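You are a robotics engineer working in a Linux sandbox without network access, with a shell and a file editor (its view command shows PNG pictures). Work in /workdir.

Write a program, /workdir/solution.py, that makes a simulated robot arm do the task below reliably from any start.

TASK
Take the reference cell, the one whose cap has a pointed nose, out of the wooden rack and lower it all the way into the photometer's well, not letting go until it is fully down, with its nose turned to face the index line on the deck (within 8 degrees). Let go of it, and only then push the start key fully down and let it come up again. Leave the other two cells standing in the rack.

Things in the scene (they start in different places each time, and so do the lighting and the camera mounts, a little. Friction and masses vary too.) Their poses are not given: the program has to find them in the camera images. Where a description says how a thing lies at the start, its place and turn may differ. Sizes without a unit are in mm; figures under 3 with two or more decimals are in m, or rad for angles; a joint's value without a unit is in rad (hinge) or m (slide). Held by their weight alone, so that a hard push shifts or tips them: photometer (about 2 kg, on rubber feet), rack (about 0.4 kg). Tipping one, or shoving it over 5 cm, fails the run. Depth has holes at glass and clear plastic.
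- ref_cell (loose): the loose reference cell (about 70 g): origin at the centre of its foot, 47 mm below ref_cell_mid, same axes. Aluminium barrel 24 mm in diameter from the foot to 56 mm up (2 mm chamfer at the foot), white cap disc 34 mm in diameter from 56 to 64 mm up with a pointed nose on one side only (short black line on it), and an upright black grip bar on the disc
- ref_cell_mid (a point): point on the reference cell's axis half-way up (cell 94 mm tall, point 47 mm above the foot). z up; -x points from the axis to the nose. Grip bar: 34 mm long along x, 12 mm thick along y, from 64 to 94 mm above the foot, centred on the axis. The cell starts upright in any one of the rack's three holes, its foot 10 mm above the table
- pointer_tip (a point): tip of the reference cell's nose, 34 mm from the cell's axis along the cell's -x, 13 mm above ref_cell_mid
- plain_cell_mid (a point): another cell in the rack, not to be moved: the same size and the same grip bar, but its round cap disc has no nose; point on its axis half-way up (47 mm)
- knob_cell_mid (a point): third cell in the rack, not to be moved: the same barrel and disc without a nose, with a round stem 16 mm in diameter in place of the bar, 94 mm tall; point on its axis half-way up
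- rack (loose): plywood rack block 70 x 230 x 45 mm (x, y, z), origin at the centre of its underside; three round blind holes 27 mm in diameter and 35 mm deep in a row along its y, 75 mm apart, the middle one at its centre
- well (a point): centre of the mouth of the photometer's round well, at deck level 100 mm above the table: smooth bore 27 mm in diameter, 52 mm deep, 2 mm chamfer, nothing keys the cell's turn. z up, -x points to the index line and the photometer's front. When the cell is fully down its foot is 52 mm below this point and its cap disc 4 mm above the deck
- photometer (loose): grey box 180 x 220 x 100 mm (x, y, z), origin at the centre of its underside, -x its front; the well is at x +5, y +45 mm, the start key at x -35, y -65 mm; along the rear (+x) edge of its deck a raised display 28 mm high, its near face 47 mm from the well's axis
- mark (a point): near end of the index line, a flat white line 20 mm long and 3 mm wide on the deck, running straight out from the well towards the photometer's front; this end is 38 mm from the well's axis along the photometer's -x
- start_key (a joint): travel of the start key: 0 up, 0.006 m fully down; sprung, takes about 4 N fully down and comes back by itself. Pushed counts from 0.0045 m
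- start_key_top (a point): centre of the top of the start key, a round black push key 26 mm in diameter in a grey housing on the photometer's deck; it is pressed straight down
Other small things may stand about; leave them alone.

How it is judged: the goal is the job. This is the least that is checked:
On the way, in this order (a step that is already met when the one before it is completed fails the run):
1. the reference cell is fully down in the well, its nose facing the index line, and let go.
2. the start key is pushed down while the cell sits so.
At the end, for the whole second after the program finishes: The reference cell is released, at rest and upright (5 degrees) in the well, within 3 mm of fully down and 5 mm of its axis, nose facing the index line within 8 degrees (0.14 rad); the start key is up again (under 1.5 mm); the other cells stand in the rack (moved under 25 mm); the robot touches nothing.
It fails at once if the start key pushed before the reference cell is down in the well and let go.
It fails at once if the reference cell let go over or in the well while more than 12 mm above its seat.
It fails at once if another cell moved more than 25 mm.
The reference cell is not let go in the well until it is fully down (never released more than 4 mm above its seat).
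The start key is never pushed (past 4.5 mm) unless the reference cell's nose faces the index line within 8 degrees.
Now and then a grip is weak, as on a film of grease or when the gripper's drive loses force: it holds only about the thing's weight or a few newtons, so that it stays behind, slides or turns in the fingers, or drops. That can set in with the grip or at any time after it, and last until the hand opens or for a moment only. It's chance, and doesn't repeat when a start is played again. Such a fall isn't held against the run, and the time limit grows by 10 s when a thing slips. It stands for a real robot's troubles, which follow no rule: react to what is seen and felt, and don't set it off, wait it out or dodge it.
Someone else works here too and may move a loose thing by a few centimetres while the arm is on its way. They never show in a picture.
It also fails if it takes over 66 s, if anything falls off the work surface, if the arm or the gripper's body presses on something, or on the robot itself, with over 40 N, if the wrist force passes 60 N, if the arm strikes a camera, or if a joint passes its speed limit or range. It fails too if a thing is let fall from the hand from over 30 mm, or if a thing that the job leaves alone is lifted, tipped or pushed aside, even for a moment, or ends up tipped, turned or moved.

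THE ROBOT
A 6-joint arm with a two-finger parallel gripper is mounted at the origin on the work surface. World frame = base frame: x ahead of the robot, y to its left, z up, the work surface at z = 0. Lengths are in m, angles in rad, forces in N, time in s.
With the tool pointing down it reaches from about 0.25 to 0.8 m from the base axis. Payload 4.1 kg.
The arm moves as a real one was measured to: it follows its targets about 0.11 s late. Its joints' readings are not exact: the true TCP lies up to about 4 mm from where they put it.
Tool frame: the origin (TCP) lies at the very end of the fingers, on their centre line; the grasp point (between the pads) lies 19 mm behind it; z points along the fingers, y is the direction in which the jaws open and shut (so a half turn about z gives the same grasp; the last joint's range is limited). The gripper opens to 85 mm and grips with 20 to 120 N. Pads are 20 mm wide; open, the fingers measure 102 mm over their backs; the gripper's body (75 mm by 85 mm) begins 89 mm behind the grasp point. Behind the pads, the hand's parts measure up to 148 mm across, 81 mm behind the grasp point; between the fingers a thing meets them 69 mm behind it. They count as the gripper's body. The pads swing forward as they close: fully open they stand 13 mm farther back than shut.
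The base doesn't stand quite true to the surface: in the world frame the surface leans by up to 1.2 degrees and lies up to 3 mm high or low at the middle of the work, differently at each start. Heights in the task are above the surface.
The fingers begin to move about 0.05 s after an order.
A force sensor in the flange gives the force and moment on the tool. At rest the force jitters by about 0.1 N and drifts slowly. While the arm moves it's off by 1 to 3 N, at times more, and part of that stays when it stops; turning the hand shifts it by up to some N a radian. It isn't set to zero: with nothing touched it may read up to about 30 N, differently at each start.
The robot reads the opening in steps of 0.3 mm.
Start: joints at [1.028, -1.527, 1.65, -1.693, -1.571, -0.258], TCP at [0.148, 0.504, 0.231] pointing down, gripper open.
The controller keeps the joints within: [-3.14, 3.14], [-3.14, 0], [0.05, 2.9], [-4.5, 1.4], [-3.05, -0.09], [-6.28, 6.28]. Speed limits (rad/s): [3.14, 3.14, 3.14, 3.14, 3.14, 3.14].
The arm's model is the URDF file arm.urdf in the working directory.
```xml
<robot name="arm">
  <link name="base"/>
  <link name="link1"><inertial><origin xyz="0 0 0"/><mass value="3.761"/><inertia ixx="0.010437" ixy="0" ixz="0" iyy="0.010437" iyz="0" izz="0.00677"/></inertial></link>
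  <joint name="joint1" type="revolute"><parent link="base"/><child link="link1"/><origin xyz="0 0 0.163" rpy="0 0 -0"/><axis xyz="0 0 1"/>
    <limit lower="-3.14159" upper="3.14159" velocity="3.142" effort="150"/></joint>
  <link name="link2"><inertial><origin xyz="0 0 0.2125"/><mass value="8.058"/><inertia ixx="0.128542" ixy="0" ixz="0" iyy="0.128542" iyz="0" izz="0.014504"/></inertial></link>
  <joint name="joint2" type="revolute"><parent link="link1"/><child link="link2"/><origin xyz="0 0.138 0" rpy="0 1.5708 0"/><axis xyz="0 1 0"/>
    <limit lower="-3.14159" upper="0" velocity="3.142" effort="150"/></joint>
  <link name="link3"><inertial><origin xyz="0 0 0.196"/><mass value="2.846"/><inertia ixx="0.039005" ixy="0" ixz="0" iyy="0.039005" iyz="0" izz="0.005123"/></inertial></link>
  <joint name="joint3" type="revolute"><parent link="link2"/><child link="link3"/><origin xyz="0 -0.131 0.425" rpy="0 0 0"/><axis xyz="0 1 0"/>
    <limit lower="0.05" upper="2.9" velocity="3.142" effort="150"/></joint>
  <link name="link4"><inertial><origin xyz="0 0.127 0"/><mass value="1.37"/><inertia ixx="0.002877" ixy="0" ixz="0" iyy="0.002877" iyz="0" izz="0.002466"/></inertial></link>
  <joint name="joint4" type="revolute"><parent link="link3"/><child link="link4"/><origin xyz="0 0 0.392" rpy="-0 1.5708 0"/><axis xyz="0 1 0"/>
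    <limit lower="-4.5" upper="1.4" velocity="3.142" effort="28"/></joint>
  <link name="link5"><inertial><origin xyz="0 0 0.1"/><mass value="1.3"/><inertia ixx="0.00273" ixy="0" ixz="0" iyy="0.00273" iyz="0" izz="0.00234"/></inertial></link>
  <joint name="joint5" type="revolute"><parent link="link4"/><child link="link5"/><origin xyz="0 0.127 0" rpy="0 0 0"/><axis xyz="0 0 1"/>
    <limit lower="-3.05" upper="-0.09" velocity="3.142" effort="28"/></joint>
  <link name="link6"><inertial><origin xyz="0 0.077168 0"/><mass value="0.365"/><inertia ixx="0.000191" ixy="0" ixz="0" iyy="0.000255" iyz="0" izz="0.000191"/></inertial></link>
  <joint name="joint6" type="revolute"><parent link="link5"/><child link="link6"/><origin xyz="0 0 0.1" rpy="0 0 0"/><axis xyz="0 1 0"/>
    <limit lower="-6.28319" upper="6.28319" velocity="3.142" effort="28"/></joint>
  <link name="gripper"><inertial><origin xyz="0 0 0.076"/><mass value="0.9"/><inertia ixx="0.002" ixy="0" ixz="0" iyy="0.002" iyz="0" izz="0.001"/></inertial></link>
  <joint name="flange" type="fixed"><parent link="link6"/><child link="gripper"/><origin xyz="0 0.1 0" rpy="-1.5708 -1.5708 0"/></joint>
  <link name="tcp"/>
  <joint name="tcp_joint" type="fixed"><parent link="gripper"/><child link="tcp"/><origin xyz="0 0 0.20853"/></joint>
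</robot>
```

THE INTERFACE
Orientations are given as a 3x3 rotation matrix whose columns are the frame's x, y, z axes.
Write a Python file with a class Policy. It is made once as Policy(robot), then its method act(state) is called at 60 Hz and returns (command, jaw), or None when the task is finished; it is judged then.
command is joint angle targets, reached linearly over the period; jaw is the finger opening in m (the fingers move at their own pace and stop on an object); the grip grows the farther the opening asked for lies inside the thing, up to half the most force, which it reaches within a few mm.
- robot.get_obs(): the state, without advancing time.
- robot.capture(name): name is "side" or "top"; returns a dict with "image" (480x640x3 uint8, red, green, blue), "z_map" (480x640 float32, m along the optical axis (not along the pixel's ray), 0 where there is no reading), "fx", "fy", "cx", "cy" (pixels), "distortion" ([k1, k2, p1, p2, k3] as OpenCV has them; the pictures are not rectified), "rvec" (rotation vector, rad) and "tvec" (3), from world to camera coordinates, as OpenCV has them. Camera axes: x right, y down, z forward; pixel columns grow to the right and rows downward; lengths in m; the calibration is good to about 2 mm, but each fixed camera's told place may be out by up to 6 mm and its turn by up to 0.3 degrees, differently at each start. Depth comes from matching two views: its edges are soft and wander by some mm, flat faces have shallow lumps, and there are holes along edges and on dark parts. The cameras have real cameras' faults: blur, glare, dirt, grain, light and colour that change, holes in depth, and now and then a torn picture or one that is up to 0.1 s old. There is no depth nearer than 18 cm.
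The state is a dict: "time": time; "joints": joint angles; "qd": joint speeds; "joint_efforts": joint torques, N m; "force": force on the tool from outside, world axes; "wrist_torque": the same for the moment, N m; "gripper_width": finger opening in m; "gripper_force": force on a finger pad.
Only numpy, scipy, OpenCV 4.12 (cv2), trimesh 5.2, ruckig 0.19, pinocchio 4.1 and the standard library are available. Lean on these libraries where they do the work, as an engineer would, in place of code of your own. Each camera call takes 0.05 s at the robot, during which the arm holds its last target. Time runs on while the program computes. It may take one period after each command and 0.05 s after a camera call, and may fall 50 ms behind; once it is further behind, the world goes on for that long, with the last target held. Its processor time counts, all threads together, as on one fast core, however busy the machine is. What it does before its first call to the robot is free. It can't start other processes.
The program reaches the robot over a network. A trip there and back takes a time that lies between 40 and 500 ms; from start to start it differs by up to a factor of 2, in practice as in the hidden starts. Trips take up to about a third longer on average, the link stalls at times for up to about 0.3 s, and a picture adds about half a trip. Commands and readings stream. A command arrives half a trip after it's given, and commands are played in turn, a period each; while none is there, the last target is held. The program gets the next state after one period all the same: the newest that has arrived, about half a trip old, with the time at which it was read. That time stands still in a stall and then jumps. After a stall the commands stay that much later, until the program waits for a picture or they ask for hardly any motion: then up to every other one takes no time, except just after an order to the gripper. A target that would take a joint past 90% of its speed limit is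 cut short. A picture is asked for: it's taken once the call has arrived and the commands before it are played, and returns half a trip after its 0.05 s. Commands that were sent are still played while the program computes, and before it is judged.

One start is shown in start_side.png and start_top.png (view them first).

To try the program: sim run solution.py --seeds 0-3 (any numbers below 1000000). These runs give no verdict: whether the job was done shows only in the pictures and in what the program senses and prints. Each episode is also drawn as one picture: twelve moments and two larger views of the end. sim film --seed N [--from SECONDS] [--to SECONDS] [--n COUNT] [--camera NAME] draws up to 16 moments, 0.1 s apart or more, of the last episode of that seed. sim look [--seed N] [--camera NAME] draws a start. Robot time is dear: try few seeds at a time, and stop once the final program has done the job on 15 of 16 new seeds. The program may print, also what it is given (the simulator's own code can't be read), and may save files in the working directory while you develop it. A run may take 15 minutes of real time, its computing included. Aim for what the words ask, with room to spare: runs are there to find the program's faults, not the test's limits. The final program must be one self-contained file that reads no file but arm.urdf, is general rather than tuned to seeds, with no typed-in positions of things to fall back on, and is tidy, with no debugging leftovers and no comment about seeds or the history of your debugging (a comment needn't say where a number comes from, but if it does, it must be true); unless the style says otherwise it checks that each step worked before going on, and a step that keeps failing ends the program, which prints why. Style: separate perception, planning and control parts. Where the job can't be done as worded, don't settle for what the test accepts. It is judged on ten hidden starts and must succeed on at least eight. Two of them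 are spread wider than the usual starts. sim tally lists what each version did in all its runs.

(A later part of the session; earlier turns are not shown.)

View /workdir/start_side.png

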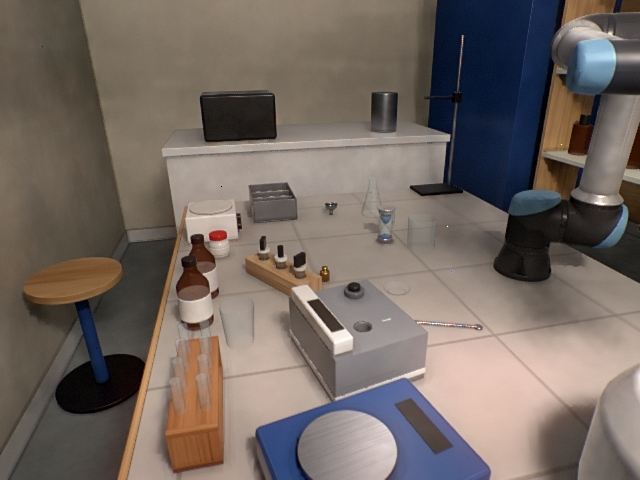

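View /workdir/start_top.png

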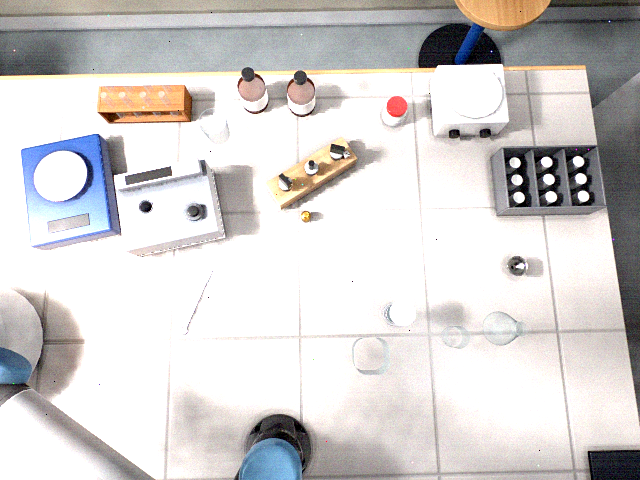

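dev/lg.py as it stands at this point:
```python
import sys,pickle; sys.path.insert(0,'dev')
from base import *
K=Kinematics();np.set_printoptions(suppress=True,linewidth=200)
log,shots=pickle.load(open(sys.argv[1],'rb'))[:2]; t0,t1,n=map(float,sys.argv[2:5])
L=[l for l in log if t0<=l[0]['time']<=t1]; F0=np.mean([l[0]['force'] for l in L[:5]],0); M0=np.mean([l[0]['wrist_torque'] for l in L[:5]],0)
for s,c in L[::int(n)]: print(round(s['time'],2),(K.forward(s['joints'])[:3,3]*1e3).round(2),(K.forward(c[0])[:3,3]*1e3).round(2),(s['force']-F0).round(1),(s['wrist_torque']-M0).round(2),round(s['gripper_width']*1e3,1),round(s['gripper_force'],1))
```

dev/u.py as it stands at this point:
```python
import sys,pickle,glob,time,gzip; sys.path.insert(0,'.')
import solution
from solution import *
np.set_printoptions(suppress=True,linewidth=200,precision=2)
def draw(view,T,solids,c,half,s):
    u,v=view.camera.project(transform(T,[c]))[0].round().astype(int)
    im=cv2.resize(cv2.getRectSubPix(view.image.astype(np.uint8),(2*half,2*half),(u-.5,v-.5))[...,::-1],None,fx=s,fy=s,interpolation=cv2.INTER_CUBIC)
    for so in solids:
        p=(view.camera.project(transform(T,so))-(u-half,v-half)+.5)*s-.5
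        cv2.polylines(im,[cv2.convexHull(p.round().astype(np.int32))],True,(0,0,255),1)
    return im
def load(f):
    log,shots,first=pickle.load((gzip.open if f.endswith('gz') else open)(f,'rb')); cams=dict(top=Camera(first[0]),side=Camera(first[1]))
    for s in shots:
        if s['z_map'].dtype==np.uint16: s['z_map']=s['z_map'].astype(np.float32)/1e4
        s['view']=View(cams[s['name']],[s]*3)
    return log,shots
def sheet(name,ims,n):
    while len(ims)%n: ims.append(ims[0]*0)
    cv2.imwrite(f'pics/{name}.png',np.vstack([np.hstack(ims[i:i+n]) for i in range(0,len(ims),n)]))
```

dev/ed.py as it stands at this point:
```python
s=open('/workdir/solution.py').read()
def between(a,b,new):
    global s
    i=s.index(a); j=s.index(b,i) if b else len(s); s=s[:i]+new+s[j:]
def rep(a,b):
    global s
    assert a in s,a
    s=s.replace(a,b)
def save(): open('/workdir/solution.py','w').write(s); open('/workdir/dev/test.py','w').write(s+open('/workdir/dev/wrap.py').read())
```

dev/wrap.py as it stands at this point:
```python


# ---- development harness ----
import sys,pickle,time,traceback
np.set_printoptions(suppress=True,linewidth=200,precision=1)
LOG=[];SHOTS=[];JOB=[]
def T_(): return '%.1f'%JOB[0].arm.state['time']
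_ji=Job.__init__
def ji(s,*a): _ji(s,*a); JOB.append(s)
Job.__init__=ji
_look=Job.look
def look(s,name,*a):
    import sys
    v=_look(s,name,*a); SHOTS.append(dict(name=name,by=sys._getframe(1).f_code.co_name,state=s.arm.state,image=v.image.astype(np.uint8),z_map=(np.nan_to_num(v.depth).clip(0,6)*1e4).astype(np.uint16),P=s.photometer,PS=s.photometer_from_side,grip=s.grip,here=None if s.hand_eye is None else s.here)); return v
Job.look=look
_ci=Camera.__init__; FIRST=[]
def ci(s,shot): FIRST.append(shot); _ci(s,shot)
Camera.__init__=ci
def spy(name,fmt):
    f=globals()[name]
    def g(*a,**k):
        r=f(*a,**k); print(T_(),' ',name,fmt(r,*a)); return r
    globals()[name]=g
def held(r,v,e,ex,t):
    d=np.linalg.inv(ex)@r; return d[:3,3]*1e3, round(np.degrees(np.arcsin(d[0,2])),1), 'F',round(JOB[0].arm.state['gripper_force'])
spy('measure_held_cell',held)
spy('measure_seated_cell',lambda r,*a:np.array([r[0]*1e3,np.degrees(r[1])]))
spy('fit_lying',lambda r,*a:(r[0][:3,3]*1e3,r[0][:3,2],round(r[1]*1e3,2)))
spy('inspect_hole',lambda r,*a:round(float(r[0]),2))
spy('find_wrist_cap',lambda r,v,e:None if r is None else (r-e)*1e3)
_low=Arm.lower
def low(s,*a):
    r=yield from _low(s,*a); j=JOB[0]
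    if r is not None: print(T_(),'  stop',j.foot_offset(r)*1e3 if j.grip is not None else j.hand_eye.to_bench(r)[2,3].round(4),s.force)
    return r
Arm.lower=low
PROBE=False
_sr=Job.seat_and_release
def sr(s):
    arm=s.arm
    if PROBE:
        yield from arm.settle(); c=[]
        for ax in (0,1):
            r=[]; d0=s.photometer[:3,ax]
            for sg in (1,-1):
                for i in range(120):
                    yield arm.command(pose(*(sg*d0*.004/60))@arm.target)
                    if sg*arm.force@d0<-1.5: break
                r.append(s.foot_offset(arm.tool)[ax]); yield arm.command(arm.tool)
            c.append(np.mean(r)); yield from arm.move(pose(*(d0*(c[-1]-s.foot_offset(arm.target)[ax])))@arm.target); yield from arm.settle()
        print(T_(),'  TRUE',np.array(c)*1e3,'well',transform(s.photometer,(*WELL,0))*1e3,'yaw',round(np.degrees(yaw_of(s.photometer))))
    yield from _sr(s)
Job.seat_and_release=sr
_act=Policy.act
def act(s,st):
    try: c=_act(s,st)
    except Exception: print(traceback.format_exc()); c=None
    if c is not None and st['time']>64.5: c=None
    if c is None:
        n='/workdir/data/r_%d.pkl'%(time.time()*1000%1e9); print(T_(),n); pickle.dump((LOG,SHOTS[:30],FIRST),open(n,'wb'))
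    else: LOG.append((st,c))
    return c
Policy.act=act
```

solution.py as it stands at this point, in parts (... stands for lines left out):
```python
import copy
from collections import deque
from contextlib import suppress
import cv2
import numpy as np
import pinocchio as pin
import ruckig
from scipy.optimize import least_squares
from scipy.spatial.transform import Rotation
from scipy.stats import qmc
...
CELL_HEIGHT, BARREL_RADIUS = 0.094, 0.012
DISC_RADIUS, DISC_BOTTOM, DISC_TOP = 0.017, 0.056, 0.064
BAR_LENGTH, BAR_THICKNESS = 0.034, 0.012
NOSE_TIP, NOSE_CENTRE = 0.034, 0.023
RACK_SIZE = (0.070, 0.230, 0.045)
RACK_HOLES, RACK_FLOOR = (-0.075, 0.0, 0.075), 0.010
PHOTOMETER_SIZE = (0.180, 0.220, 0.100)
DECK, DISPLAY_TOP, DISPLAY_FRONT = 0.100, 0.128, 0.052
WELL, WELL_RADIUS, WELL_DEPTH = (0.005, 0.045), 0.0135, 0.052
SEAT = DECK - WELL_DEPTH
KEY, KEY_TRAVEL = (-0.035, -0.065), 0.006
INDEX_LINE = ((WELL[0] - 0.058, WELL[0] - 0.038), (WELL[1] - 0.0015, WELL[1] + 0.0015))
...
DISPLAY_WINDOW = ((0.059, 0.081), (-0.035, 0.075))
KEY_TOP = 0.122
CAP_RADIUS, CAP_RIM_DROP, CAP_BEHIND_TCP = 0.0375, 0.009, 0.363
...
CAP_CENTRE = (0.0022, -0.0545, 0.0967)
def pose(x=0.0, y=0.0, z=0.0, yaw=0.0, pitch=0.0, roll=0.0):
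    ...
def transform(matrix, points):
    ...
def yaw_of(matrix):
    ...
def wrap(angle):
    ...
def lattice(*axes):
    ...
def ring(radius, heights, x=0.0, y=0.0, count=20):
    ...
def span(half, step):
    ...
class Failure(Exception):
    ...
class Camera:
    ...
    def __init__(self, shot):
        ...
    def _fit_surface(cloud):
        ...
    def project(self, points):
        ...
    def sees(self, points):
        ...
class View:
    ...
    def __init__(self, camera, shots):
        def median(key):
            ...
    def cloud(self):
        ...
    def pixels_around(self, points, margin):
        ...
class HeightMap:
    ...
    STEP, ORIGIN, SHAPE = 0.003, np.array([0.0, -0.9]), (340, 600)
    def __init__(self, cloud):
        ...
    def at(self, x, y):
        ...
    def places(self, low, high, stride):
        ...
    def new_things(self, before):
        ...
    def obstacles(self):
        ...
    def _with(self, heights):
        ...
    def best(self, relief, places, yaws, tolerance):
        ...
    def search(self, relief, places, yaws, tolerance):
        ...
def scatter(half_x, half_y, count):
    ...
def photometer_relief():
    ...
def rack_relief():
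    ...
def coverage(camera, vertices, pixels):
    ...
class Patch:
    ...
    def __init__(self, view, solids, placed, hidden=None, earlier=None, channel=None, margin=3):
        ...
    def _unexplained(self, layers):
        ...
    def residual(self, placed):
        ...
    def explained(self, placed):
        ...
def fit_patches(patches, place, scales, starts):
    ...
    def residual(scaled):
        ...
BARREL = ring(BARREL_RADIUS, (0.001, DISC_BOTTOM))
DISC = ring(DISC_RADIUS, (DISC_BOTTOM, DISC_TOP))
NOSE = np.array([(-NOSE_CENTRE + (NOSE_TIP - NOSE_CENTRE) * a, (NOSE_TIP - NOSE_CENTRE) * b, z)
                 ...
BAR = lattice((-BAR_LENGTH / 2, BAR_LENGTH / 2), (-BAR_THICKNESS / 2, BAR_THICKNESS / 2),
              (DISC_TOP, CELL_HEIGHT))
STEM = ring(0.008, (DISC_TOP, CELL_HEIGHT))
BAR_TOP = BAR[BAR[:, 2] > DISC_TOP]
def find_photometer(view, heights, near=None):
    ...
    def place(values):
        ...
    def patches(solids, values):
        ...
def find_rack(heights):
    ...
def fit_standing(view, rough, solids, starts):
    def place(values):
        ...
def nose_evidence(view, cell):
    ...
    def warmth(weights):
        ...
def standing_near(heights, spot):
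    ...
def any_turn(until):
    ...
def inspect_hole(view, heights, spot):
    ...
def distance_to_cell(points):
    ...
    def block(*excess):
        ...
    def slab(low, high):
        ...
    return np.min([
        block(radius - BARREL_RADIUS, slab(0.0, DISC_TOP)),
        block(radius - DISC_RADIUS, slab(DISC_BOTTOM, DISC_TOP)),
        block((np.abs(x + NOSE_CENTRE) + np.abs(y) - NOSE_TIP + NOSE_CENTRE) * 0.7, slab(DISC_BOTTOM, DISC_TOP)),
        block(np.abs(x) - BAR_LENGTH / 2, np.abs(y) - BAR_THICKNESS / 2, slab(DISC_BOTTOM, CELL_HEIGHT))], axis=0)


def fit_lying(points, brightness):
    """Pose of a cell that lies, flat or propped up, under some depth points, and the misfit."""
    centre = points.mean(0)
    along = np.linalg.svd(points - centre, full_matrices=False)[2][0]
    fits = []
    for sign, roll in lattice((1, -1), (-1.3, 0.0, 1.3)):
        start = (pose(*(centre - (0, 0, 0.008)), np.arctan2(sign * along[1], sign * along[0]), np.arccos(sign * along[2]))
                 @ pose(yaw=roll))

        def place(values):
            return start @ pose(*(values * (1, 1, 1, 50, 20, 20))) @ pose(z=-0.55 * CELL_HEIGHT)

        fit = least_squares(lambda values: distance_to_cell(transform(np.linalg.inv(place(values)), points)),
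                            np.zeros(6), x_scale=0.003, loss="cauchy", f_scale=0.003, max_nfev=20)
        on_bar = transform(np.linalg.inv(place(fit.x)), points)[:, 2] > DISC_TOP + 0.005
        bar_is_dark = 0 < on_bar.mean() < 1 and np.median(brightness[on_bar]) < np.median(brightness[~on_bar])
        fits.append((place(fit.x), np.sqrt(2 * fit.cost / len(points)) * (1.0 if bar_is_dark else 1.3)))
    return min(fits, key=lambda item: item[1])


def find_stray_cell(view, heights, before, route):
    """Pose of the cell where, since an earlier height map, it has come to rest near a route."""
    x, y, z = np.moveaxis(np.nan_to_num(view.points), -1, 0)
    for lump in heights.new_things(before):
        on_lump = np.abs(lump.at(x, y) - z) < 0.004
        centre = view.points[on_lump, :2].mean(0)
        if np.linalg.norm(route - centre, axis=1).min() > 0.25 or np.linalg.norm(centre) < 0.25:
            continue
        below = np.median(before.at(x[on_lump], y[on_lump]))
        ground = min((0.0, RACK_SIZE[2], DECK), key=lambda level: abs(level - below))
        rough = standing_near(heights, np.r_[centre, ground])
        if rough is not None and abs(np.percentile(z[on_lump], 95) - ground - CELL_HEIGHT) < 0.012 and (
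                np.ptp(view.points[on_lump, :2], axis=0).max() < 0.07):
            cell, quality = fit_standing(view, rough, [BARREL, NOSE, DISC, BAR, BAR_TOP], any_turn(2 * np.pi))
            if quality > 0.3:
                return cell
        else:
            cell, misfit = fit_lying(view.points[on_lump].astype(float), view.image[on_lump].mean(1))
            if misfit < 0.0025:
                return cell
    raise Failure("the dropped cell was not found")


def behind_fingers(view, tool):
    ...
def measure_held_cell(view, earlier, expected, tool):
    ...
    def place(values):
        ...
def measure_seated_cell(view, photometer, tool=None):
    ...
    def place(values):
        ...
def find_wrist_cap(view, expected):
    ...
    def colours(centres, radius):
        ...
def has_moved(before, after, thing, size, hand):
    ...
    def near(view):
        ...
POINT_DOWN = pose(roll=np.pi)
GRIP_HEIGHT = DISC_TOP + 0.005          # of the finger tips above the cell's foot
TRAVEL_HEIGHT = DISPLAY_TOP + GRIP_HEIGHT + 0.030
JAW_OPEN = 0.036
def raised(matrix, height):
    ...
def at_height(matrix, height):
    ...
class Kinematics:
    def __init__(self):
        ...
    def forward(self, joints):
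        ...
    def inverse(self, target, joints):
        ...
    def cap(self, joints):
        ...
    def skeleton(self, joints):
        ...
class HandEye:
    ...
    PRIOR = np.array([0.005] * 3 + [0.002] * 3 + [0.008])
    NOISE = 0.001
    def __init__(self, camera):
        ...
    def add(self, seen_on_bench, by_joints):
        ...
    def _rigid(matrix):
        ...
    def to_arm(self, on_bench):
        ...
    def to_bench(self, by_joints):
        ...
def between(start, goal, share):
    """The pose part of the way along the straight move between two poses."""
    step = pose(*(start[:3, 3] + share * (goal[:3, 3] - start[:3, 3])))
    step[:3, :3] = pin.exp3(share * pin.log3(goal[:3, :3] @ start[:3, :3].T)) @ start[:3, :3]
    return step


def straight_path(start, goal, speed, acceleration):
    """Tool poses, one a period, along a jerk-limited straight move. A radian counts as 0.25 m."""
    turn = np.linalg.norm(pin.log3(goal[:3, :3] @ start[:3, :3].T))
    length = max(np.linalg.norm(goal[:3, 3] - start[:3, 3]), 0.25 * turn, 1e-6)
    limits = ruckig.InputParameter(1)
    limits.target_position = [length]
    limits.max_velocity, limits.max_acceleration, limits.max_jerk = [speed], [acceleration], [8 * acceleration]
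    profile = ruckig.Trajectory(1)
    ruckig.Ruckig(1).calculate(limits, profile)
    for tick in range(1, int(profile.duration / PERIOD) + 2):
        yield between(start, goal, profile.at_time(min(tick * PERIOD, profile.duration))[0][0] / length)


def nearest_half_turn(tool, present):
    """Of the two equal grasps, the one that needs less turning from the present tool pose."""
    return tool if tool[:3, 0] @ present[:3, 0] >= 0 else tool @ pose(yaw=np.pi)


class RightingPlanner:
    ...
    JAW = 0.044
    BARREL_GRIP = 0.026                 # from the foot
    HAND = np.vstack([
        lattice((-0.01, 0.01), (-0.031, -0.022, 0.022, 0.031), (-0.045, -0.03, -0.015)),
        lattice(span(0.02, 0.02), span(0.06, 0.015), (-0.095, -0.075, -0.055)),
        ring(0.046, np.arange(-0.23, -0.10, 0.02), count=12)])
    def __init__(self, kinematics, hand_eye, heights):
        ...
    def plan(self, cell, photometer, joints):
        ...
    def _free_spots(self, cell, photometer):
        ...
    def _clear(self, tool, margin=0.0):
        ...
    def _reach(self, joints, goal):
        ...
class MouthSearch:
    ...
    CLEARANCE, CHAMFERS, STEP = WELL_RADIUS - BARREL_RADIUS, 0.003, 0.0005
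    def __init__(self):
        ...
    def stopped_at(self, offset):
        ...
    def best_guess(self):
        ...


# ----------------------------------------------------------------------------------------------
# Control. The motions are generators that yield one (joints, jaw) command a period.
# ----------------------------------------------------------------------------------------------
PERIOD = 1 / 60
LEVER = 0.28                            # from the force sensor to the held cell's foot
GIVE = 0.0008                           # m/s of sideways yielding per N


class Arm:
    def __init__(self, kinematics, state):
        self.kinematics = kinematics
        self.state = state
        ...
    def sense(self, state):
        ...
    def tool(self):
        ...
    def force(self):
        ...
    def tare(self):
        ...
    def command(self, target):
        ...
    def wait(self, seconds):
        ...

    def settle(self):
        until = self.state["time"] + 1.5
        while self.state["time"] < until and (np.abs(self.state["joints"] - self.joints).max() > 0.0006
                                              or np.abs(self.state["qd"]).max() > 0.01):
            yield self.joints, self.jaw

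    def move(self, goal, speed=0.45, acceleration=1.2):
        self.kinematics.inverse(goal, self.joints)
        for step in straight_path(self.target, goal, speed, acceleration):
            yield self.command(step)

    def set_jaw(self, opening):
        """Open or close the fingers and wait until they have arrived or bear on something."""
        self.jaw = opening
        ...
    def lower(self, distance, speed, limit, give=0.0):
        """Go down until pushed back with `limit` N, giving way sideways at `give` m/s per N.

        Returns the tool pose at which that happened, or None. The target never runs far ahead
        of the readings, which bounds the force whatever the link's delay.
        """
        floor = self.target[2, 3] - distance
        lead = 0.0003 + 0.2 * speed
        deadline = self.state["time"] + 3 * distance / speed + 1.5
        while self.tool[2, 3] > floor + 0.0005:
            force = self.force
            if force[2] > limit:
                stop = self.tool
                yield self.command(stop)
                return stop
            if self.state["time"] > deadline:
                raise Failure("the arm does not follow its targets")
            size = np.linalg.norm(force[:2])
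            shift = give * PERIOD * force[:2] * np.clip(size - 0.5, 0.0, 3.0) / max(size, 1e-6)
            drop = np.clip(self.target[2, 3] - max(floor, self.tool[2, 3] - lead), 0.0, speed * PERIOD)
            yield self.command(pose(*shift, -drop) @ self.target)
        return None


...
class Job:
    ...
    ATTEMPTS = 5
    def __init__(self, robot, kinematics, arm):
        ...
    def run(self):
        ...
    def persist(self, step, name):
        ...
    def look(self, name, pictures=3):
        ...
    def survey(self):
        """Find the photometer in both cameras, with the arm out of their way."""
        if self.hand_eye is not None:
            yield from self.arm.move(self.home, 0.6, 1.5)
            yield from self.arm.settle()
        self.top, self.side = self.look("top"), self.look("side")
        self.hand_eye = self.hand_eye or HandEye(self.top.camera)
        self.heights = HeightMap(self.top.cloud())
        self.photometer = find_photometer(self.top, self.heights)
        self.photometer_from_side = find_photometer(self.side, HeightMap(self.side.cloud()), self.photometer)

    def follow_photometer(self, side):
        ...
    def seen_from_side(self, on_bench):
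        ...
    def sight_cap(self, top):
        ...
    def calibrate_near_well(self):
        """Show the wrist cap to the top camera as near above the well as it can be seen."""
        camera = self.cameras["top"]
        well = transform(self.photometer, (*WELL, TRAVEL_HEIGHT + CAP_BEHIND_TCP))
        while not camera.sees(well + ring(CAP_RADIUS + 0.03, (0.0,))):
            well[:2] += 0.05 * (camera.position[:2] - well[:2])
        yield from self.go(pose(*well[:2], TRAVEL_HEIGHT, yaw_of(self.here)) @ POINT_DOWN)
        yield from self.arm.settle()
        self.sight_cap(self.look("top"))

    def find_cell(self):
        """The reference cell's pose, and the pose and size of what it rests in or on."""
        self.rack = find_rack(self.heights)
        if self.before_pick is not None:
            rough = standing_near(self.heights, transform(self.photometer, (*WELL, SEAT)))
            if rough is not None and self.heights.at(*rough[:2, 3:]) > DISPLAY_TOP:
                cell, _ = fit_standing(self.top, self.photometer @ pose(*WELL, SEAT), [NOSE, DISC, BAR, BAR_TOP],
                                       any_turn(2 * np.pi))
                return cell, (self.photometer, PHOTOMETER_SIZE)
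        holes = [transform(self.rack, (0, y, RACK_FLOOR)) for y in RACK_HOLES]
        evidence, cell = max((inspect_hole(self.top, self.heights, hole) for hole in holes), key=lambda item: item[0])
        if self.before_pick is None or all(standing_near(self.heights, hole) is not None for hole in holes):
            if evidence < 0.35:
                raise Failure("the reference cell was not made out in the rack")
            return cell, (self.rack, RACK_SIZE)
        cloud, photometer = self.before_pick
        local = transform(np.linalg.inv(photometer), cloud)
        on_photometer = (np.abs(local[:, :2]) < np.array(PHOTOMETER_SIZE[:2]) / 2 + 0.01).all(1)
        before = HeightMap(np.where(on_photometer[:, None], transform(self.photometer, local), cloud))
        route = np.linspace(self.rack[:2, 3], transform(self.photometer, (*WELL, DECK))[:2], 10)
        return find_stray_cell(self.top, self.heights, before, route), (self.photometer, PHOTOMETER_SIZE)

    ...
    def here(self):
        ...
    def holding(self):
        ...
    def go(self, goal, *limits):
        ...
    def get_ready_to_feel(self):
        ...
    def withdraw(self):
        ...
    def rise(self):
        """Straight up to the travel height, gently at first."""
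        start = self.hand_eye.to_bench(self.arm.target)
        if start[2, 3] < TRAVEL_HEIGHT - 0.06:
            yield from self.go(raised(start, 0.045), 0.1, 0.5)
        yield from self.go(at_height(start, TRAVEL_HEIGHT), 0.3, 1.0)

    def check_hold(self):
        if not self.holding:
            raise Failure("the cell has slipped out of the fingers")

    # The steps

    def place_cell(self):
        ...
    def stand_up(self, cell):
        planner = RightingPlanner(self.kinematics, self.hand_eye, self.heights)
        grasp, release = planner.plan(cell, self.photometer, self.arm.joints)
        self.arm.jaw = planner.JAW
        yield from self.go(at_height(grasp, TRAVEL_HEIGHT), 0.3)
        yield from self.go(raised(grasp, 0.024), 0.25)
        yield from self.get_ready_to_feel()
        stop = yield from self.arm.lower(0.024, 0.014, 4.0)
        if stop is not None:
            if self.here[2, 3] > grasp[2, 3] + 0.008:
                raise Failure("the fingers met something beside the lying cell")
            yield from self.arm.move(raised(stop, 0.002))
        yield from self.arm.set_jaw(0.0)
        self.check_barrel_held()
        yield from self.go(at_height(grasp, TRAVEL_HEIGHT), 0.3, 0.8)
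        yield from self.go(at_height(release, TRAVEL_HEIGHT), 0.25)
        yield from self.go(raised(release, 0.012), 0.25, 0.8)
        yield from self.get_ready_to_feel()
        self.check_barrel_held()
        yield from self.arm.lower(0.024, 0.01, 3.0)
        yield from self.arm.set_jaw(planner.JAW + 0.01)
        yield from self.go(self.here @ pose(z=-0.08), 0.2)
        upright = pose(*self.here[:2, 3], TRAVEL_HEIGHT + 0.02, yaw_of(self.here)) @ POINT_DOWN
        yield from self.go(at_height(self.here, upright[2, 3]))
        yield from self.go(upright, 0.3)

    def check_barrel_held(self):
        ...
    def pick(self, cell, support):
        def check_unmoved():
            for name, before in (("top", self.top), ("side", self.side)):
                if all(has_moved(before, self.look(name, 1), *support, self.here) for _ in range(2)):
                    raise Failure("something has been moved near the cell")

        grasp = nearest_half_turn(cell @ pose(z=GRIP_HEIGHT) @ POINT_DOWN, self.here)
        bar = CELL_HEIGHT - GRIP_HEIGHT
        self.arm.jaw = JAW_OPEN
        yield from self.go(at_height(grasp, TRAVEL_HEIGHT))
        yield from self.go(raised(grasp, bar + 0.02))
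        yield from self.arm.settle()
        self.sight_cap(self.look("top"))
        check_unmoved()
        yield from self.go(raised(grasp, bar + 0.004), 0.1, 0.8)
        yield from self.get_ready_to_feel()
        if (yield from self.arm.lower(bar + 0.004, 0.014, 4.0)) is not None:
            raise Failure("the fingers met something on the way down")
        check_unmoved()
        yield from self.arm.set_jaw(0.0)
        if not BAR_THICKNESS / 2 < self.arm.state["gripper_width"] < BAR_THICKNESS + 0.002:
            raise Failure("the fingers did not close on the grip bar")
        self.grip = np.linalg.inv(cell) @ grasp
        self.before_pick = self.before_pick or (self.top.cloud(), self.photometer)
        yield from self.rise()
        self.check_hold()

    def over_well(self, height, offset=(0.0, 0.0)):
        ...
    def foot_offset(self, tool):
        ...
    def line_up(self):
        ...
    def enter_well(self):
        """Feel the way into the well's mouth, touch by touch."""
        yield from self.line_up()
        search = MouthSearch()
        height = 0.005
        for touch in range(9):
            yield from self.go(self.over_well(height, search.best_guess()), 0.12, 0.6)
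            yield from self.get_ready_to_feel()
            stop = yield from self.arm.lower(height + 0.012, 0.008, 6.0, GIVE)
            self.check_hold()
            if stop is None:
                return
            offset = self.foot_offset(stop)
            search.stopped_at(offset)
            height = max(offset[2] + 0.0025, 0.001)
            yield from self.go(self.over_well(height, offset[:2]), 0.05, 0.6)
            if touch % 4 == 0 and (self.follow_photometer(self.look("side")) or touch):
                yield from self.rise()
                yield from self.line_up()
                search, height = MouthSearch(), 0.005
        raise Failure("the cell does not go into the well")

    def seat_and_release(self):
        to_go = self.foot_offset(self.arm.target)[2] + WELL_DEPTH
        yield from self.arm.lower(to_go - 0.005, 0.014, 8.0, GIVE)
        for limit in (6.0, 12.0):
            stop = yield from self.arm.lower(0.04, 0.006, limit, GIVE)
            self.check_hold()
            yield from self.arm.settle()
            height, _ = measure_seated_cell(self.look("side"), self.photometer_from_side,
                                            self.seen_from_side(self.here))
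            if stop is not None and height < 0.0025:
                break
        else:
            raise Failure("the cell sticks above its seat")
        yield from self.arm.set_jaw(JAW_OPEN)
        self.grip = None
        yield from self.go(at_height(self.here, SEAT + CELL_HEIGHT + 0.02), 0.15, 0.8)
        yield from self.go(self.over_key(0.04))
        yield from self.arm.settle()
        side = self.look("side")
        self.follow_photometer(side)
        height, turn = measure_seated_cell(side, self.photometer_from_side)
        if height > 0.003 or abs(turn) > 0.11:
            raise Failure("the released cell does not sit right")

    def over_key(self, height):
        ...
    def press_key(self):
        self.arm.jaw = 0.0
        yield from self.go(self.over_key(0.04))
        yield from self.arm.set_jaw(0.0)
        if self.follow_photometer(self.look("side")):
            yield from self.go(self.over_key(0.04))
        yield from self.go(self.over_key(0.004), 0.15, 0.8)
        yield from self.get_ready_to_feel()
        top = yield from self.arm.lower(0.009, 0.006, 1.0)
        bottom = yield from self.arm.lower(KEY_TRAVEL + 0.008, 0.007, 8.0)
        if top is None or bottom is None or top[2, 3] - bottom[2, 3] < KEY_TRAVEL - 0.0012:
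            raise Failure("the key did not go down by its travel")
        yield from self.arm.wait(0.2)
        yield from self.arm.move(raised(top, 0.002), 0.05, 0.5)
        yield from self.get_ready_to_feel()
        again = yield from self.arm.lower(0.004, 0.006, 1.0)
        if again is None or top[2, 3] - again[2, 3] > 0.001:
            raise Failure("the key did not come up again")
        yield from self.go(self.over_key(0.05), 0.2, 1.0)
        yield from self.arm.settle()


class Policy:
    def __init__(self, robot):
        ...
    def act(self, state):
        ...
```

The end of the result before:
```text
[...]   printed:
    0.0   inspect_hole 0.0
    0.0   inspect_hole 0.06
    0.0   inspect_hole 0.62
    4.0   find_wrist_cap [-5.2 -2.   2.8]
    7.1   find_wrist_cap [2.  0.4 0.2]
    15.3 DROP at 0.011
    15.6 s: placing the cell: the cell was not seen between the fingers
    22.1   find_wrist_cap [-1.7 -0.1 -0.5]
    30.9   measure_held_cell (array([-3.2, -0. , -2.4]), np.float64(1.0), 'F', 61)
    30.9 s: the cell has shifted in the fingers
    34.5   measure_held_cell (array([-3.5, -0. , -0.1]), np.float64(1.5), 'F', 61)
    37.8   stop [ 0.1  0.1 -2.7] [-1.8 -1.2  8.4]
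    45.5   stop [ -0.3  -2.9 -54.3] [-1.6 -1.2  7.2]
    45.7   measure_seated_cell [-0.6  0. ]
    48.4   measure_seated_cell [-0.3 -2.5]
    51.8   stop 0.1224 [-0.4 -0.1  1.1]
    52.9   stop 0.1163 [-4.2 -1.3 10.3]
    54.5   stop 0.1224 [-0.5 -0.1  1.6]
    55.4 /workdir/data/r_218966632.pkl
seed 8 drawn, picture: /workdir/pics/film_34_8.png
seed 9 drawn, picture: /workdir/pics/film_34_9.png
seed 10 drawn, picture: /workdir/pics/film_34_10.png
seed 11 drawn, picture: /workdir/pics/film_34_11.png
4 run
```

```bash
cd /workdir; python dev/lg.py data/r_219001884.pkl 47.5 61 18; cat > dev/t15.py <<'E'
from u import *
log,shots=load('data/r_219001884.pkl')
sheet('z',[draw(s['view'],s['PS'],[],(0,0.045,.17),55,5) for s in shots if s['by'] in('line_up',)],3)
E
python dev/t15.py
```

View /workdir/pics/z.png

```text
47.51 [543.73 196.1  177.09] [543.75 196.1  175.69] [-0.2 -0.2  0.4] [-0.   -0.01 -0.  ] 7.5 65.8
47.81 [543.74 196.03 174.73] [543.75 196.09 173.29] [-0.2 -0.6  0.6] [-0.17 -0.02  0.01] 7.5 65.9
48.03 [543.74 196.01 172.94] [543.76 196.06 171.04] [-0.5 -0.6  0.3] [-0.18 -0.02  0.01] 7.5 65.9
48.41 [543.75 195.99 171.01] [543.76 196.04 169.17] [-0.2 -0.5  0.4] [-0.16 -0.02  0.01] 7.5 65.9
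48.71 [543.74 195.97 168.79] [543.76 196.03 166.92] [-0.  -1.1 -0.1] [-0.16 -0.01  0.01] 7.5 65.9
49.0 [543.74 195.96 166.64] [543.76 196.02 164.74] [-0.  -0.4  0.3] [-0.14 -0.    0.  ] 7.5 65.9
49.31 [543.74 195.97 164.33] [543.76 196.02 162.48] [-0.3 -0.7  0.3] [-0.13  0.    0.01] 7.5 65.9
49.6 [543.73 195.98 162.13] [543.76 196.02 160.69] [ 0.2 -0.7  0.3] [-0.11  0.01  0.01] 7.5 65.9
49.91 [543.76 195.99 160.4 ] [543.76 196.02 158.12] [ 0.1 -0.4  0.6] [-0.1   0.01 -0.01] 7.5 65.9
50.21 [543.73 195.99 156.48] [543.76 196.02 153.92] [-0.4 -0.1  0.1] [-0.07 -0.   -0.01] 7.5 65.9
50.5 [543.73 196.   152.4 ] [543.76 196.02 149.72] [-0.3  0.   0.6] [-0.06  0.   -0.01] 7.5 65.9
50.81 [543.73 196.   148.09] [543.76 196.02 145.52] [ 0.3 -0.7  0. ] [-0.03 -0.    0.01] 7.5 65.9
51.11 [543.73 196.01 143.89] [543.76 196.02 141.32] [-0.3 -0.1  0.1] [-0.01 -0.01  0.01] 7.5 65.9
51.41 [543.72 196.02 141.51] [543.76 196.02 139.85] [-0.1 -0.3  0.2] [-0.01 -0.    0.  ] 7.5 65.9
51.69 [543.75 196.02 139.95] [543.76 196.02 136.85] [0.1 0.  0.3] [-0.02 -0.   -0.01] 7.5 65.9
52.01 [543.74 196.02 136.68] [543.76 196.02 133.58] [-0.1 -0.2  0.2] [-0.  0. -0.] 7.5 65.9
52.3 [543.73 196.02 133.61] [543.76 196.02 130.51] [ 0.2 -0.1  0.3] [-0.    0.01  0.  ] 7.5 65.9
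52.61 [543.73 196.02 130.45] [543.76 196.02 127.35] [-0.1 -0.1  0.3] [ 0.01 -0.01 -0.  ] 7.5 65.9
52.9 [543.73 196.02 127.45] [543.76 196.02 125.69] [-0.1 -0.2  0.6] [-0.01 -0.   -0.01] 7.5 65.9
53.21 [544.04 196.03 126.28] [543.62 195.99 125.69] [-0.8 -0.4  7.8] [-0.1   0.44  0.01] 7.5 66.7
53.51 [543.87 196.01 126.29] [543.43 195.96 125.69] [-0.3 -0.2  7.6] [-0.01  0.24 -0.  ] 7.5 66.7
53.8 [543.79 196.02 126.3 ] [543.4  195.96 125.69] [-0.2 -0.1  7.2] [ 0.03  0.13 -0.  ] 7.5 66.6
54.11 [543.78 196.02 126.3 ] [543.4  195.96 125.69] [-0.2 -0.   7.1] [ 0.04  0.13 -0.  ] 7.5 66.6
54.41 [543.78 196.01 126.3 ] [543.4  195.96 125.69] [0.1 0.  7.3] [0.03 0.12 0.  ] 7.5 66.6
54.71 [543.78 196.02 126.3 ] [543.4  195.96 125.69] [-0.1 -0.1  7.4] [ 0.04  0.13 -0.01] 7.5 66.6
55.01 [543.78 196.02 126.3 ] [543.4  195.96 125.69] [-0.1  0.1  7.2] [ 0.04  0.13 -0.  ] 7.5 66.6
55.3 [543.78 196.02 126.3 ] [543.4  195.96 125.69] [-0.2 -0.1  7.3] [ 0.04  0.13 -0.01] 7.5 66.6
55.6 [543.78 196.02 126.3 ] [543.4  195.96 125.69] [ 0.  -0.1  7.2] [ 0.03  0.12 -0.  ] 7.5 66.6
55.91 [543.78 196.02 126.3 ] [543.4  195.96 125.69] [-0.   0.2  7.4] [0.03 0.12 0.  ] 7.5 66.6
56.21 [543.78 196.02 126.3 ] [543.4  195.96 125.69] [ 0.  -0.1  7.3] [0.04 0.13 0.01] 7.5 66.6
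56.5 [543.78 196.02 126.3 ] [543.4  195.96 125.69] [-0.1 -0.1  7.2] [ 0.04  0.13 -0.01] 7.5 66.6
56.81 [543.78 196.02 126.3 ] [543.4  195.96 125.69] [0.  0.2 7.2] [ 0.03  0.12 -0.  ] 7.5 66.6
57.1 [543.77 196.02 126.29] [543.4  195.96 125.69] [-0.1  0.1  7.2] [ 0.03  0.11 -0.01] 7.5 66.6
57.4 [543.78 196.02 126.3 ] [543.4  195.96 125.69] [0.  0.1 7. ] [ 0.02  0.13 -0.  ] 7.5 66.6
57.7 [543.78 196.02 126.3 ] [543.4  195.96 125.69] [-0.2 -0.1  7.3] [ 0.03  0.12 -0.  ] 7.5 66.6
58.0 [543.78 196.02 126.3 ] [543.39 195.96 125.69] [-0.2 -0.   7.4] [0.04 0.12 0.  ] 7.5 66.6
58.31 [543.77 196.02 126.29] [543.39 195.96 125.69] [0.  0.1 7.2] [ 0.04  0.12 -0.  ] 7.5 66.6
58.61 [543.77 196.02 126.3 ] [543.39 195.96 125.69] [-0.1  0.   7.1] [0.05 0.13 0.  ] 7.5 66.6
58.91 [543.77 196.01 126.31] [543.44 195.93 128.72] [-0.1 -0.2  6.8] [0.03 0.12 0.  ] 7.5 66.6
59.2 [543.38 195.85 134.84] [543.84 195.66 156.1 ] [-0.2 -0.5 -1.7] [ 0.02 -0.03  0.  ] 7.5 65.9
59.5 [544.01 195.6  163.04] [544.05 195.51 170.68] [ 0.2  0.3 -0.4] [ 0.01 -0.03  0.  ] 7.5 65.9
59.81 [543.92 195.47 172.98] [544.39 195.27 194.49] [-0.2  0.  -1.6] [ 0.02 -0.02  0.  ] 7.5 65.9
60.11 [544.67 195.15 207.43] [544.89 194.93 228.58] [-0.6 -0.2  0. ] [ 0.02 -0.03 -0.  ] 7.5 65.9
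60.41 [544.07 195.59 228.44] [523.3  211.71 228.79] [ 1.  -0.8 -0.5] [-0.06 -0.14  0.02] 7.5 65.9
60.71 [491.71 236.72 228.8 ] [408.7  300.79 229.51] [ 1.  -0.5  0.3] [-0.25 -0.32  0.2 ] 7.5 65.9
61.0 [363.38 337.61 229.91] [266.59 411.26 230.4 ] [-3.5 -2.5 -0.1] [-0.21 -0.39  0.73] 7.5 65.9
```

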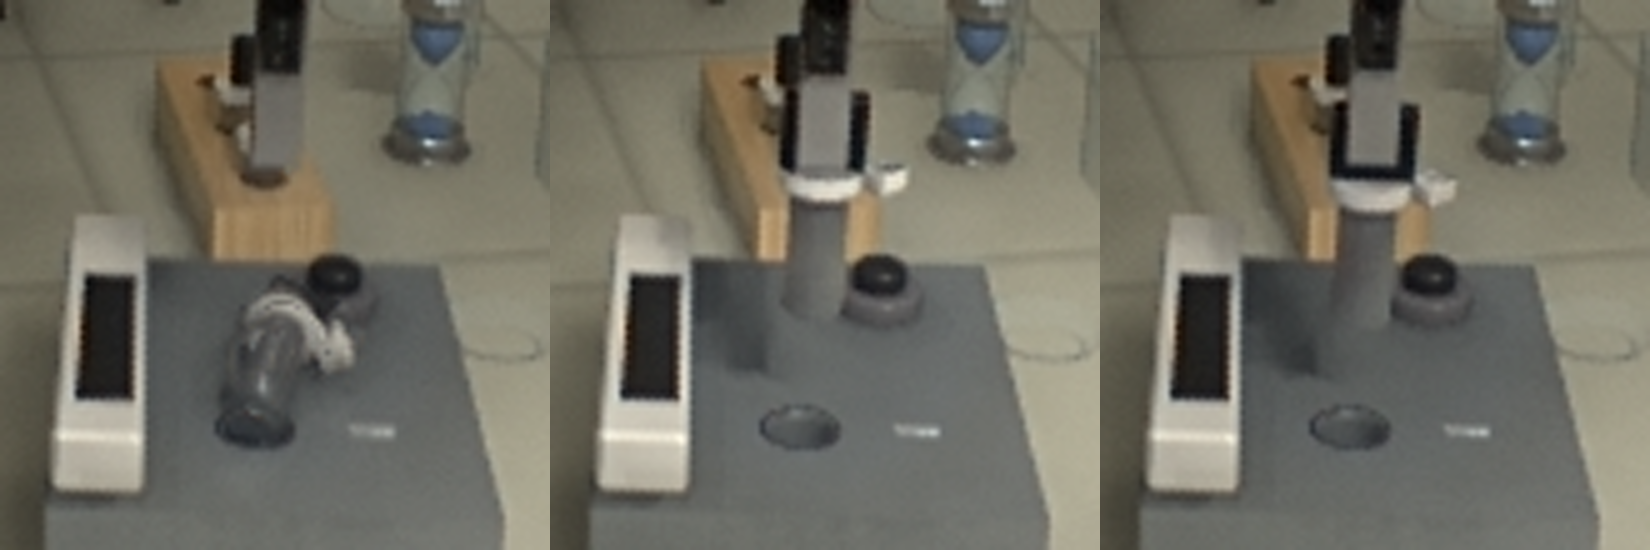

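```bash
cd /workdir; python dev/lg.py data/r_219001884.pkl 42.5 47.5 8; sim tally | tail -5
```

```text
42.5 [468.69 160.99 178.3 ] [468.69 160.99 175.69] [-0.1 -0.  -0.2] [-0. -0. -0.] 36.1 0.0
42.63 [468.69 160.99 176.44] [468.69 160.99 173.82] [ 0.1  0.1 -0.3] [ 0.   -0.01 -0.01] 36.1 0.0
42.77 [468.69 160.99 174.57] [468.69 160.99 171.96] [-0.  -0.3 -0.2] [ 0.02 -0.   -0.  ] 36.1 0.0
42.9 [468.69 160.99 172.7 ] [468.69 160.99 171.42] [ 0.2 -0.1 -0.1] [0.01 0.01 0.01] 36.1 0.0
43.31 [468.69 160.99 171.43] [468.69 160.99 171.42] [0.2 0.  0.1] [ 0.01 -0.01 -0.  ] 36.1 0.0
43.45 [468.69 160.99 171.42] [468.69 160.99 171.42] [ 0.   0.1 -0.3] [ 0.01 -0.   -0.  ] 26.3 0.0
43.58 [468.8  160.97 171.53] [468.69 160.99 171.42] [-0.2 -0.2  6. ] [-0.11  0.12 -0.01] 8.5 61.7
43.72 [468.8  160.95 171.63] [468.69 160.99 171.43] [-0.4 -0.5  2.6] [-0.14  0.14 -0.01] 8.5 61.6
43.84 [468.81 160.95 171.63] [468.75 160.94 175.9 ] [-0.1 -0.5  2.6] [-0.13  0.14 -0.02] 8.5 61.6
43.98 [468.55 160.94 173.11] [469.03 160.75 195.24] [-0.5 -0.  -2.4] [0.01 0.   0.01] 8.5 61.3
44.12 [468.72 160.8  186.97] [469.37 160.51 218.48] [ 0.2 -0.  -3. ] [ 0.04 -0.02 -0.  ] 8.5 61.3
44.25 [469.37 160.61 209.56] [469.52 160.41 228.9 ] [-0.1 -0.8 -0.5] [ 0.03 -0.02 -0.01] 8.5 61.3
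44.38 [469.73 160.47 224.89] [469.64 160.46 229.41] [-0.2 -0.9 -0.9] [ 0.03 -0.03  0.  ] 8.5 61.3
44.52 [469.64 160.45 229.09] [474.88 162.92 229.36] [-0.1 -0.3 -1.7] [ 0.03  0.   -0.  ] 8.5 61.3
44.65 [472.38 161.77 229.36] [491.63 170.82 229.19] [ 0.3 -0.4 -0.8] [-0.02  0.11 -0.03] 8.5 61.3
44.78 [484.64 167.51 229.46] [515.79 182.2  228.95] [ 0.1 -0.7 -0.3] [ 0.    0.15 -0.11] 8.5 61.3
44.92 [506.29 177.64 229.3 ] [535.5  191.49 228.76] [ 1.2 -0.6 -1.6] [ 0.09  0.1  -0.25] 8.5 61.3
45.04 [526.92 187.35 228.89] [543.7  195.35 228.68] [ 1.5  0.2 -1.3] [ 0.19  0.07 -0.37] 8.5 61.3
45.17 [540.25 193.69 228.51] [544.29 195.63 228.67] [ 0.7  0.7 -1.1] [ 0.24  0.09 -0.45] 8.5 61.3
45.3 [543.8  195.4  228.48] [544.29 195.63 228.67] [ 0.8  0.  -1.1] [ 0.22  0.18 -0.44] 8.5 61.3
46.22 [544.26 195.63 228.62] [544.29 195.63 228.57] [ 0.7 -0.3 -1.3] [ 0.2   0.22 -0.45] 8.5 61.3
46.36 [544.27 195.63 228.59] [544.24 195.67 223.9 ] [ 0.6 -0.4 -1.1] [ 0.21  0.22 -0.45] 8.5 61.3
46.49 [544.32 195.66 226.16] [544.09 195.8  210.18] [ 1.   0.  -0.4] [ 0.21  0.22 -0.46] 8.5 61.3
46.62 [544.28 195.77 215.83] [543.93 195.94 194.19] [ 1.1 -0.2 -0.7] [ 0.19  0.24 -0.46] 8.5 61.3
46.75 [544.06 195.88 201.47] [543.79 196.06 181.33] [ 1.2 -0.7 -0.4] [ 0.19  0.23 -0.47] 8.5 61.3
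46.88 [543.78 196.   186.73] [543.75 196.1  177.72] [ 1.  -0.2 -1.1] [ 0.18  0.24 -0.45] 8.5 61.3
47.02 [543.63 196.07 179.  ] [543.75 196.1  177.69] [ 1.3  0.1 -1.5] [ 0.2   0.23 -0.46] 8.5 61.3
47.15 [543.68 196.09 177.7 ] [543.75 196.1  177.69] [ 1.2  0.2 -1. ] [ 0.17  0.22 -0.45] 8.5 61.3
47.29 [543.72 196.09 177.65] [543.75 196.1  177.42] [ 1.1  0.2 -0.6] [ 0.19  0.23 -0.48] 11.9 3.6
47.42 [543.74 196.1  177.56] [543.75 196.1  176.36] [ 1.2  0.1 -0.6] [ 0.2   0.23 -0.46] 7.5 65.8
version 7, dev/test.py: 4 runs, on seeds 0-3; peak wrist force 16 N, highest fall 0 mm, largest shift of a thing to be left alone 2 mm
version 8, dev/test.py: 4 runs, on seeds 4-7; peak wrist force 16 N, highest fall 0 mm, largest shift of a thing to be left alone 3 mm
version 9, dev/testdrop.py: 4 runs, on seeds 8-11; peak wrist force 92 N, highest fall 85 mm, largest shift of a thing to be left alone 9 mm
version 10, dev/testdrop.py: 4 runs, on seeds 8-11; peak wrist force 20 N, highest fall 58 mm, largest shift of a thing to be left alone 0 mm
The program as it stands hasn't run.
```

```bash
cd /workdir; python - <<'E'
exec(open('dev/ed.py').read())
rep('''        while self.tool[2, 3] > floor + 0.0005:''','''        while self.tool[2, 3] > floor + 0.0005:''')
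rep("max(floor, self.tool[2, 3] - lead)","max(floor - limit / STIFFNESS, self.tool[2, 3] - lead)")
rep("GIVE = 0.0008","STIFFNESS = 9000.0                      # N/m, a little under the arm's when pressing down\nJOINT_SPEED = 2.2\nGIVE = 0.0008")
between("def straight_path","def nearest_half",'''def path_length(start, goal):
    """Length of a straight move, in which a turn by a radian counts as 0.25 m."""
    turn = np.linalg.norm(pin.log3(goal[:3, :3] @ start[:3, :3].T))
    return max(np.linalg.norm(goal[:3, 3] - start[:3, 3]), 0.25 * turn, 1e-6)


def straight_path(start, goal, speed, acceleration):
    """Tool poses, one a period, along a jerk-limited straight move."""
    length = path_length(start, goal)
    limits = ruckig.InputParameter(1)
    limits.target_position = [length]
    limits.max_velocity, limits.max_acceleration, limits.max_jerk = [speed], [acceleration], [8 * acceleration]
    profile = ruckig.Trajectory(1)
    ruckig.Ruckig(1).calculate(limits, profile)
    for tick in range(1, int(profile.duration / PERIOD) + 2):
        yield between(start, goal, profile.at_time(min(tick * PERIOD, profile.duration))[0][0] / length)


''')
rep('''    def move(self, goal, speed=0.45, acceleration=1.2):
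        self.kinematics.inverse(goal, self.joints)
''','''    def move(self, goal, speed=0.55, acceleration=1.4):
        """Move straight, more slowly where a joint would turn too fast."""
        joints = [self.joints]
        for share in np.arange(1, 9) / 8:
            joints.append(self.kinematics.inverse(between(self.target, goal, share), joints[-1]))
        steepest = 8 * np.abs(np.diff(joints, axis=0)).max() / path_length(self.target, goal)
        speed = min(speed, JOINT_SPEED / max(steepest, 1.0))
''')
rep("self.arm.move(self.home, 0.6, 1.5)","self.arm.move(self.home)")
rep("def fit_lying",'''def fit_lone_standing(view, rough, ground):
    """Pose of the reference cell standing on its own, and the fit's quality. Depth tells its ends apart."""
    cell, quality = fit_standing(view, rough, [BARREL, NOSE, DISC, BAR, BAR_TOP], any_turn(2 * np.pi))
    cloud = view.cloud()
    cloud = cloud[(np.linalg.norm(cloud[:, :2] - cell[:2, 3], axis=1) < NOSE_TIP + 0.003)
                  & (cloud[:, 2] > ground + 0.006)]
    return min((cell, cell @ pose(yaw=np.pi)), key=lambda end: np.sum(
        distance_to_cell(transform(np.linalg.inv(end), cloud)) ** 2)), quality


def fit_lying''')
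rep("fit_standing(view, rough, [BARREL, NOSE, DISC, BAR, BAR_TOP], any_turn(2 * np.pi))\n            if","fit_lone_standing(view, rough, ground)\n            if")
rep('''fit_standing(self.top, self.photometer @ pose(*WELL, SEAT), [NOSE, DISC, BAR, BAR_TOP],
                                       any_turn(2 * np.pi))''','''fit_lone_standing(self.top, self.photometer @ pose(*WELL, SEAT), DECK)''')
rep("fit_standing(view, rough, [BARREL, NOSE, DISC, BAR, BAR_TOP], any_turn(2 * np.pi))","fit_standing(view, rough, [NOSE, DISC, BAR, BAR_TOP], any_turn(2 * np.pi))")
rep('''        yield from self.arm.set_jaw(0.0)
        if not BAR_THICKNESS / 2''','''        yield from self.take_hold()
        if not BAR_THICKNESS / 2''')
rep('''        yield from self.arm.set_jaw(0.0)
        self.check_barrel_held()''','''        yield from self.take_hold()
        self.check_barrel_held()''')
rep('''    def check_hold(self):''','''    def take_hold(self):
        """Close the fingers, and once more if the grip feels weak."""
        opening = self.arm.jaw
        yield from self.arm.set_jaw(0.0)
        if self.arm.state["gripper_force"] < WEAK_GRIP:
            yield from self.arm.set_jaw(opening)
            yield from self.arm.set_jaw(0.0)

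    def check_hold(self):''')
rep("JOINT_SPEED = 2.2\n","JOINT_SPEED = 2.2\nWEAK_GRIP = 15.0                        # N on a pad; a sound grip gives about 60\n")
rep('''        self.sight_cap(self.look("top"))
        check_unmoved()
''','''        self.sight_cap(self.look("top"))
        if not self.hand_eye.rows:
            raise Failure("the wrist cap was not seen, so the camera is not matched to the arm")
        check_unmoved()
''')
rep('''        yield from self.go(self.over_key(0.04))
        yield from self.arm.settle()
        side =''','''        self.arm.jaw = 0.0
        yield from self.go(self.over_key(0.04))
        yield from self.arm.settle()
        side =''')
rep('''        self.arm.jaw = 0.0
        yield from self.go(self.over_key(0.04))
        yield from self.arm.set_jaw(0.0)
        if self.follow_photometer(self.look("side")):''','''        self.arm.jaw = 0.0
        yield from self.go(self.over_key(0.04))
        yield from self.arm.set_jaw(0.0)
        if self.follow_photometer(self.look("side", 1)):''')
rep("SEAT + CELL_HEIGHT + 0.02), 0.15, 0.8)","KEY_TOP + 0.04), 0.2, 1.0)")
rep("self.arm.lower(height + 0.012, 0.008, 6.0, GIVE)","self.arm.lower(height + 0.012, 0.01, 6.0, GIVE)")
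w=open('dev/wrap.py').read().replace("st['time']>64.5","st['time']>74.5").replace("    if c is None:\n        n=","    if c is not None and st['time']>64 and not DUMPED: DUMPED.append(1); pickle.dump((LOG,SHOTS[:30],FIRST),open('/workdir/data/late_%d.pkl'%(time.time()*1000%1e9),'wb'))\n    if c is None:\n        n=").replace("LOG=[];","DUMPED=[];LOG=[];")
w=w.replace("    else: LOG.append((st,c))","""    else:
        LOG.append((st,c)); weak=JOB[0].grip is not None and c[1]==0 and st['gripper_force']<35
        if weak!=WEAK[0]: WEAK[0]=weak; print(T_(),'  grip force',round(st['gripper_force'],1),round(st['gripper_width']*1e3,1))""").replace("DUMPED=[];","WEAK=[False];DUMPED=[];")
open('dev/wrap.py','w').write(w)
save()
E
cat > dev/turn.py <<'E'

def run(s):
    yield from s.survey(); cell,sup=s.find_cell(); yield from s.calibrate_near_well()
    for want in np.radians([115,150,185,220,250]):
        yield from s.go(at_height(nearest_half_turn(cell@POINT_DOWN,s.here),TRAVEL_HEIGHT)); 
        g=nearest_half_turn(cell@pose(z=GRIP_HEIGHT)@POINT_DOWN,s.here)
        if len(s.hand_eye.rows)<2: yield from s.arm.settle(); s.sight_cap(s.look('top'))
        yield from s.go(g,.25); yield from s.arm.set_jaw(0.); yield from s.go(raised(g,.004))
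        new=pose(*cell[:3,3],want); g2=new@np.linalg.inv(cell)@g
        yield from s.go(raised(g2,.004)); yield from s.go(g2); yield from s.arm.set_jaw(JAW_OPEN); yield from s.go(at_height(g2,TRAVEL_HEIGHT))
        yield from s.survey(); print('want',np.degrees(wrap(want)).round())
        try: c,_=s.find_cell(); print(' err',(c-new)[:2,3]*1e3,np.degrees(wrap(yaw_of(c)-want)).round(1))
        except Failure as e: print(e)
        cell=new
Job.run=run
E
cat dev/test.py dev/turn.py > dev/testturn.py; sim run dev/testturn.py --seeds 1-2
```

```text
seed 1: ran (54.96 s, 4.49 s of it while the program computed)
  peaks (forces smoothed over 0.04 s; joint_speed as a share of its limit): {'wrist_N': 38.91, 'joint_speed': 0.7}
  printed:
    0.0   inspect_hole 0.62
    0.0   inspect_hole 0.0
    0.0   inspect_hole 0.18
    3.7   find_wrist_cap [-0.6  7.   1.4]
    5.8   find_wrist_cap [-0.9  0.9 -2.5]
    want 115.0
    12.8   inspect_hole 0.69
    12.8   inspect_hole 0.0
    12.8   inspect_hole 0.11
     err [-3.   1.2] 5.8
    want 150.0
    22.6   inspect_hole 0.56
    22.6   inspect_hole 0.0
    22.6   inspect_hole 0.24
     err [-2.6  1.3] 2.2
    want -175.0
    32.9   inspect_hole 0.5
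    32.9   inspect_hole 0.0
    32.9   inspect_hole 0.16
     err [-2.3  1.6] -1.8
    want -140.0
    42.5   inspect_hole 0.7
    42.5   inspect_hole 0.0
    42.5   inspect_hole 0.17
     err [-2.5  2.3] -2.2
    want -110.0
    52.1   inspect_hole 0.78
    52.1   inspect_hole 0.0
    52.1   inspect_hole -0.05
     err [-2.2  2.1] -2.3
    52.1 /workdir/data/r_219299413.pkl
seed 2: ran (57.68 s, 5.15 s of it while the program computed)
  peaks (forces smoothed over 0.04 s; joint_speed as a share of its limit): {'wrist_N': 35.78, 'joint_speed': 0.7}
  printed:
    0.0   inspect_hole 0.0
    0.0   inspect_hole 0.82
    0.0   inspect_hole 0.12
    4.0   find_wrist_cap [8.7 1.4 4.6]
    5.9   find_wrist_cap [ 0.1 -0.4 -0.9]
    want 115.0
    13.5   inspect_hole 0.0
    13.5   inspect_hole 0.61
    13.5   inspect_hole 0.01
     err [ 0.4 -1.3] 0.5
    want 150.0
    24.0   inspect_hole 0.0
    24.0   inspect_hole 0.46
    24.0   inspect_hole 0.11
     err [ 0.  -0.5] 1.7
    want -175.0
    34.6   inspect_hole 0.0
    34.6   inspect_hole 0.62
    34.6   inspect_hole 0.13
     err [-0.4 -1. ] -3.8
    want -140.0
    44.7   inspect_hole 0.0
    44.7   inspect_hole 0.75
    44.7   inspect_hole 0.25
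     err [ 0.6 -0.6] -2.4
    want -110.0
    54.6   inspect_hole 0.0
    54.6   inspect_hole 0.77
    54.6   inspect_hole 0.11
     err [0.7 0.2] -1.4
    54.6 /workdir/data/r_219295242.pkl
seed 1 drawn, picture: /workdir/pics/film_36_1.png
seed 2 drawn, picture: /workdir/pics/film_36_2.png
2 run
```

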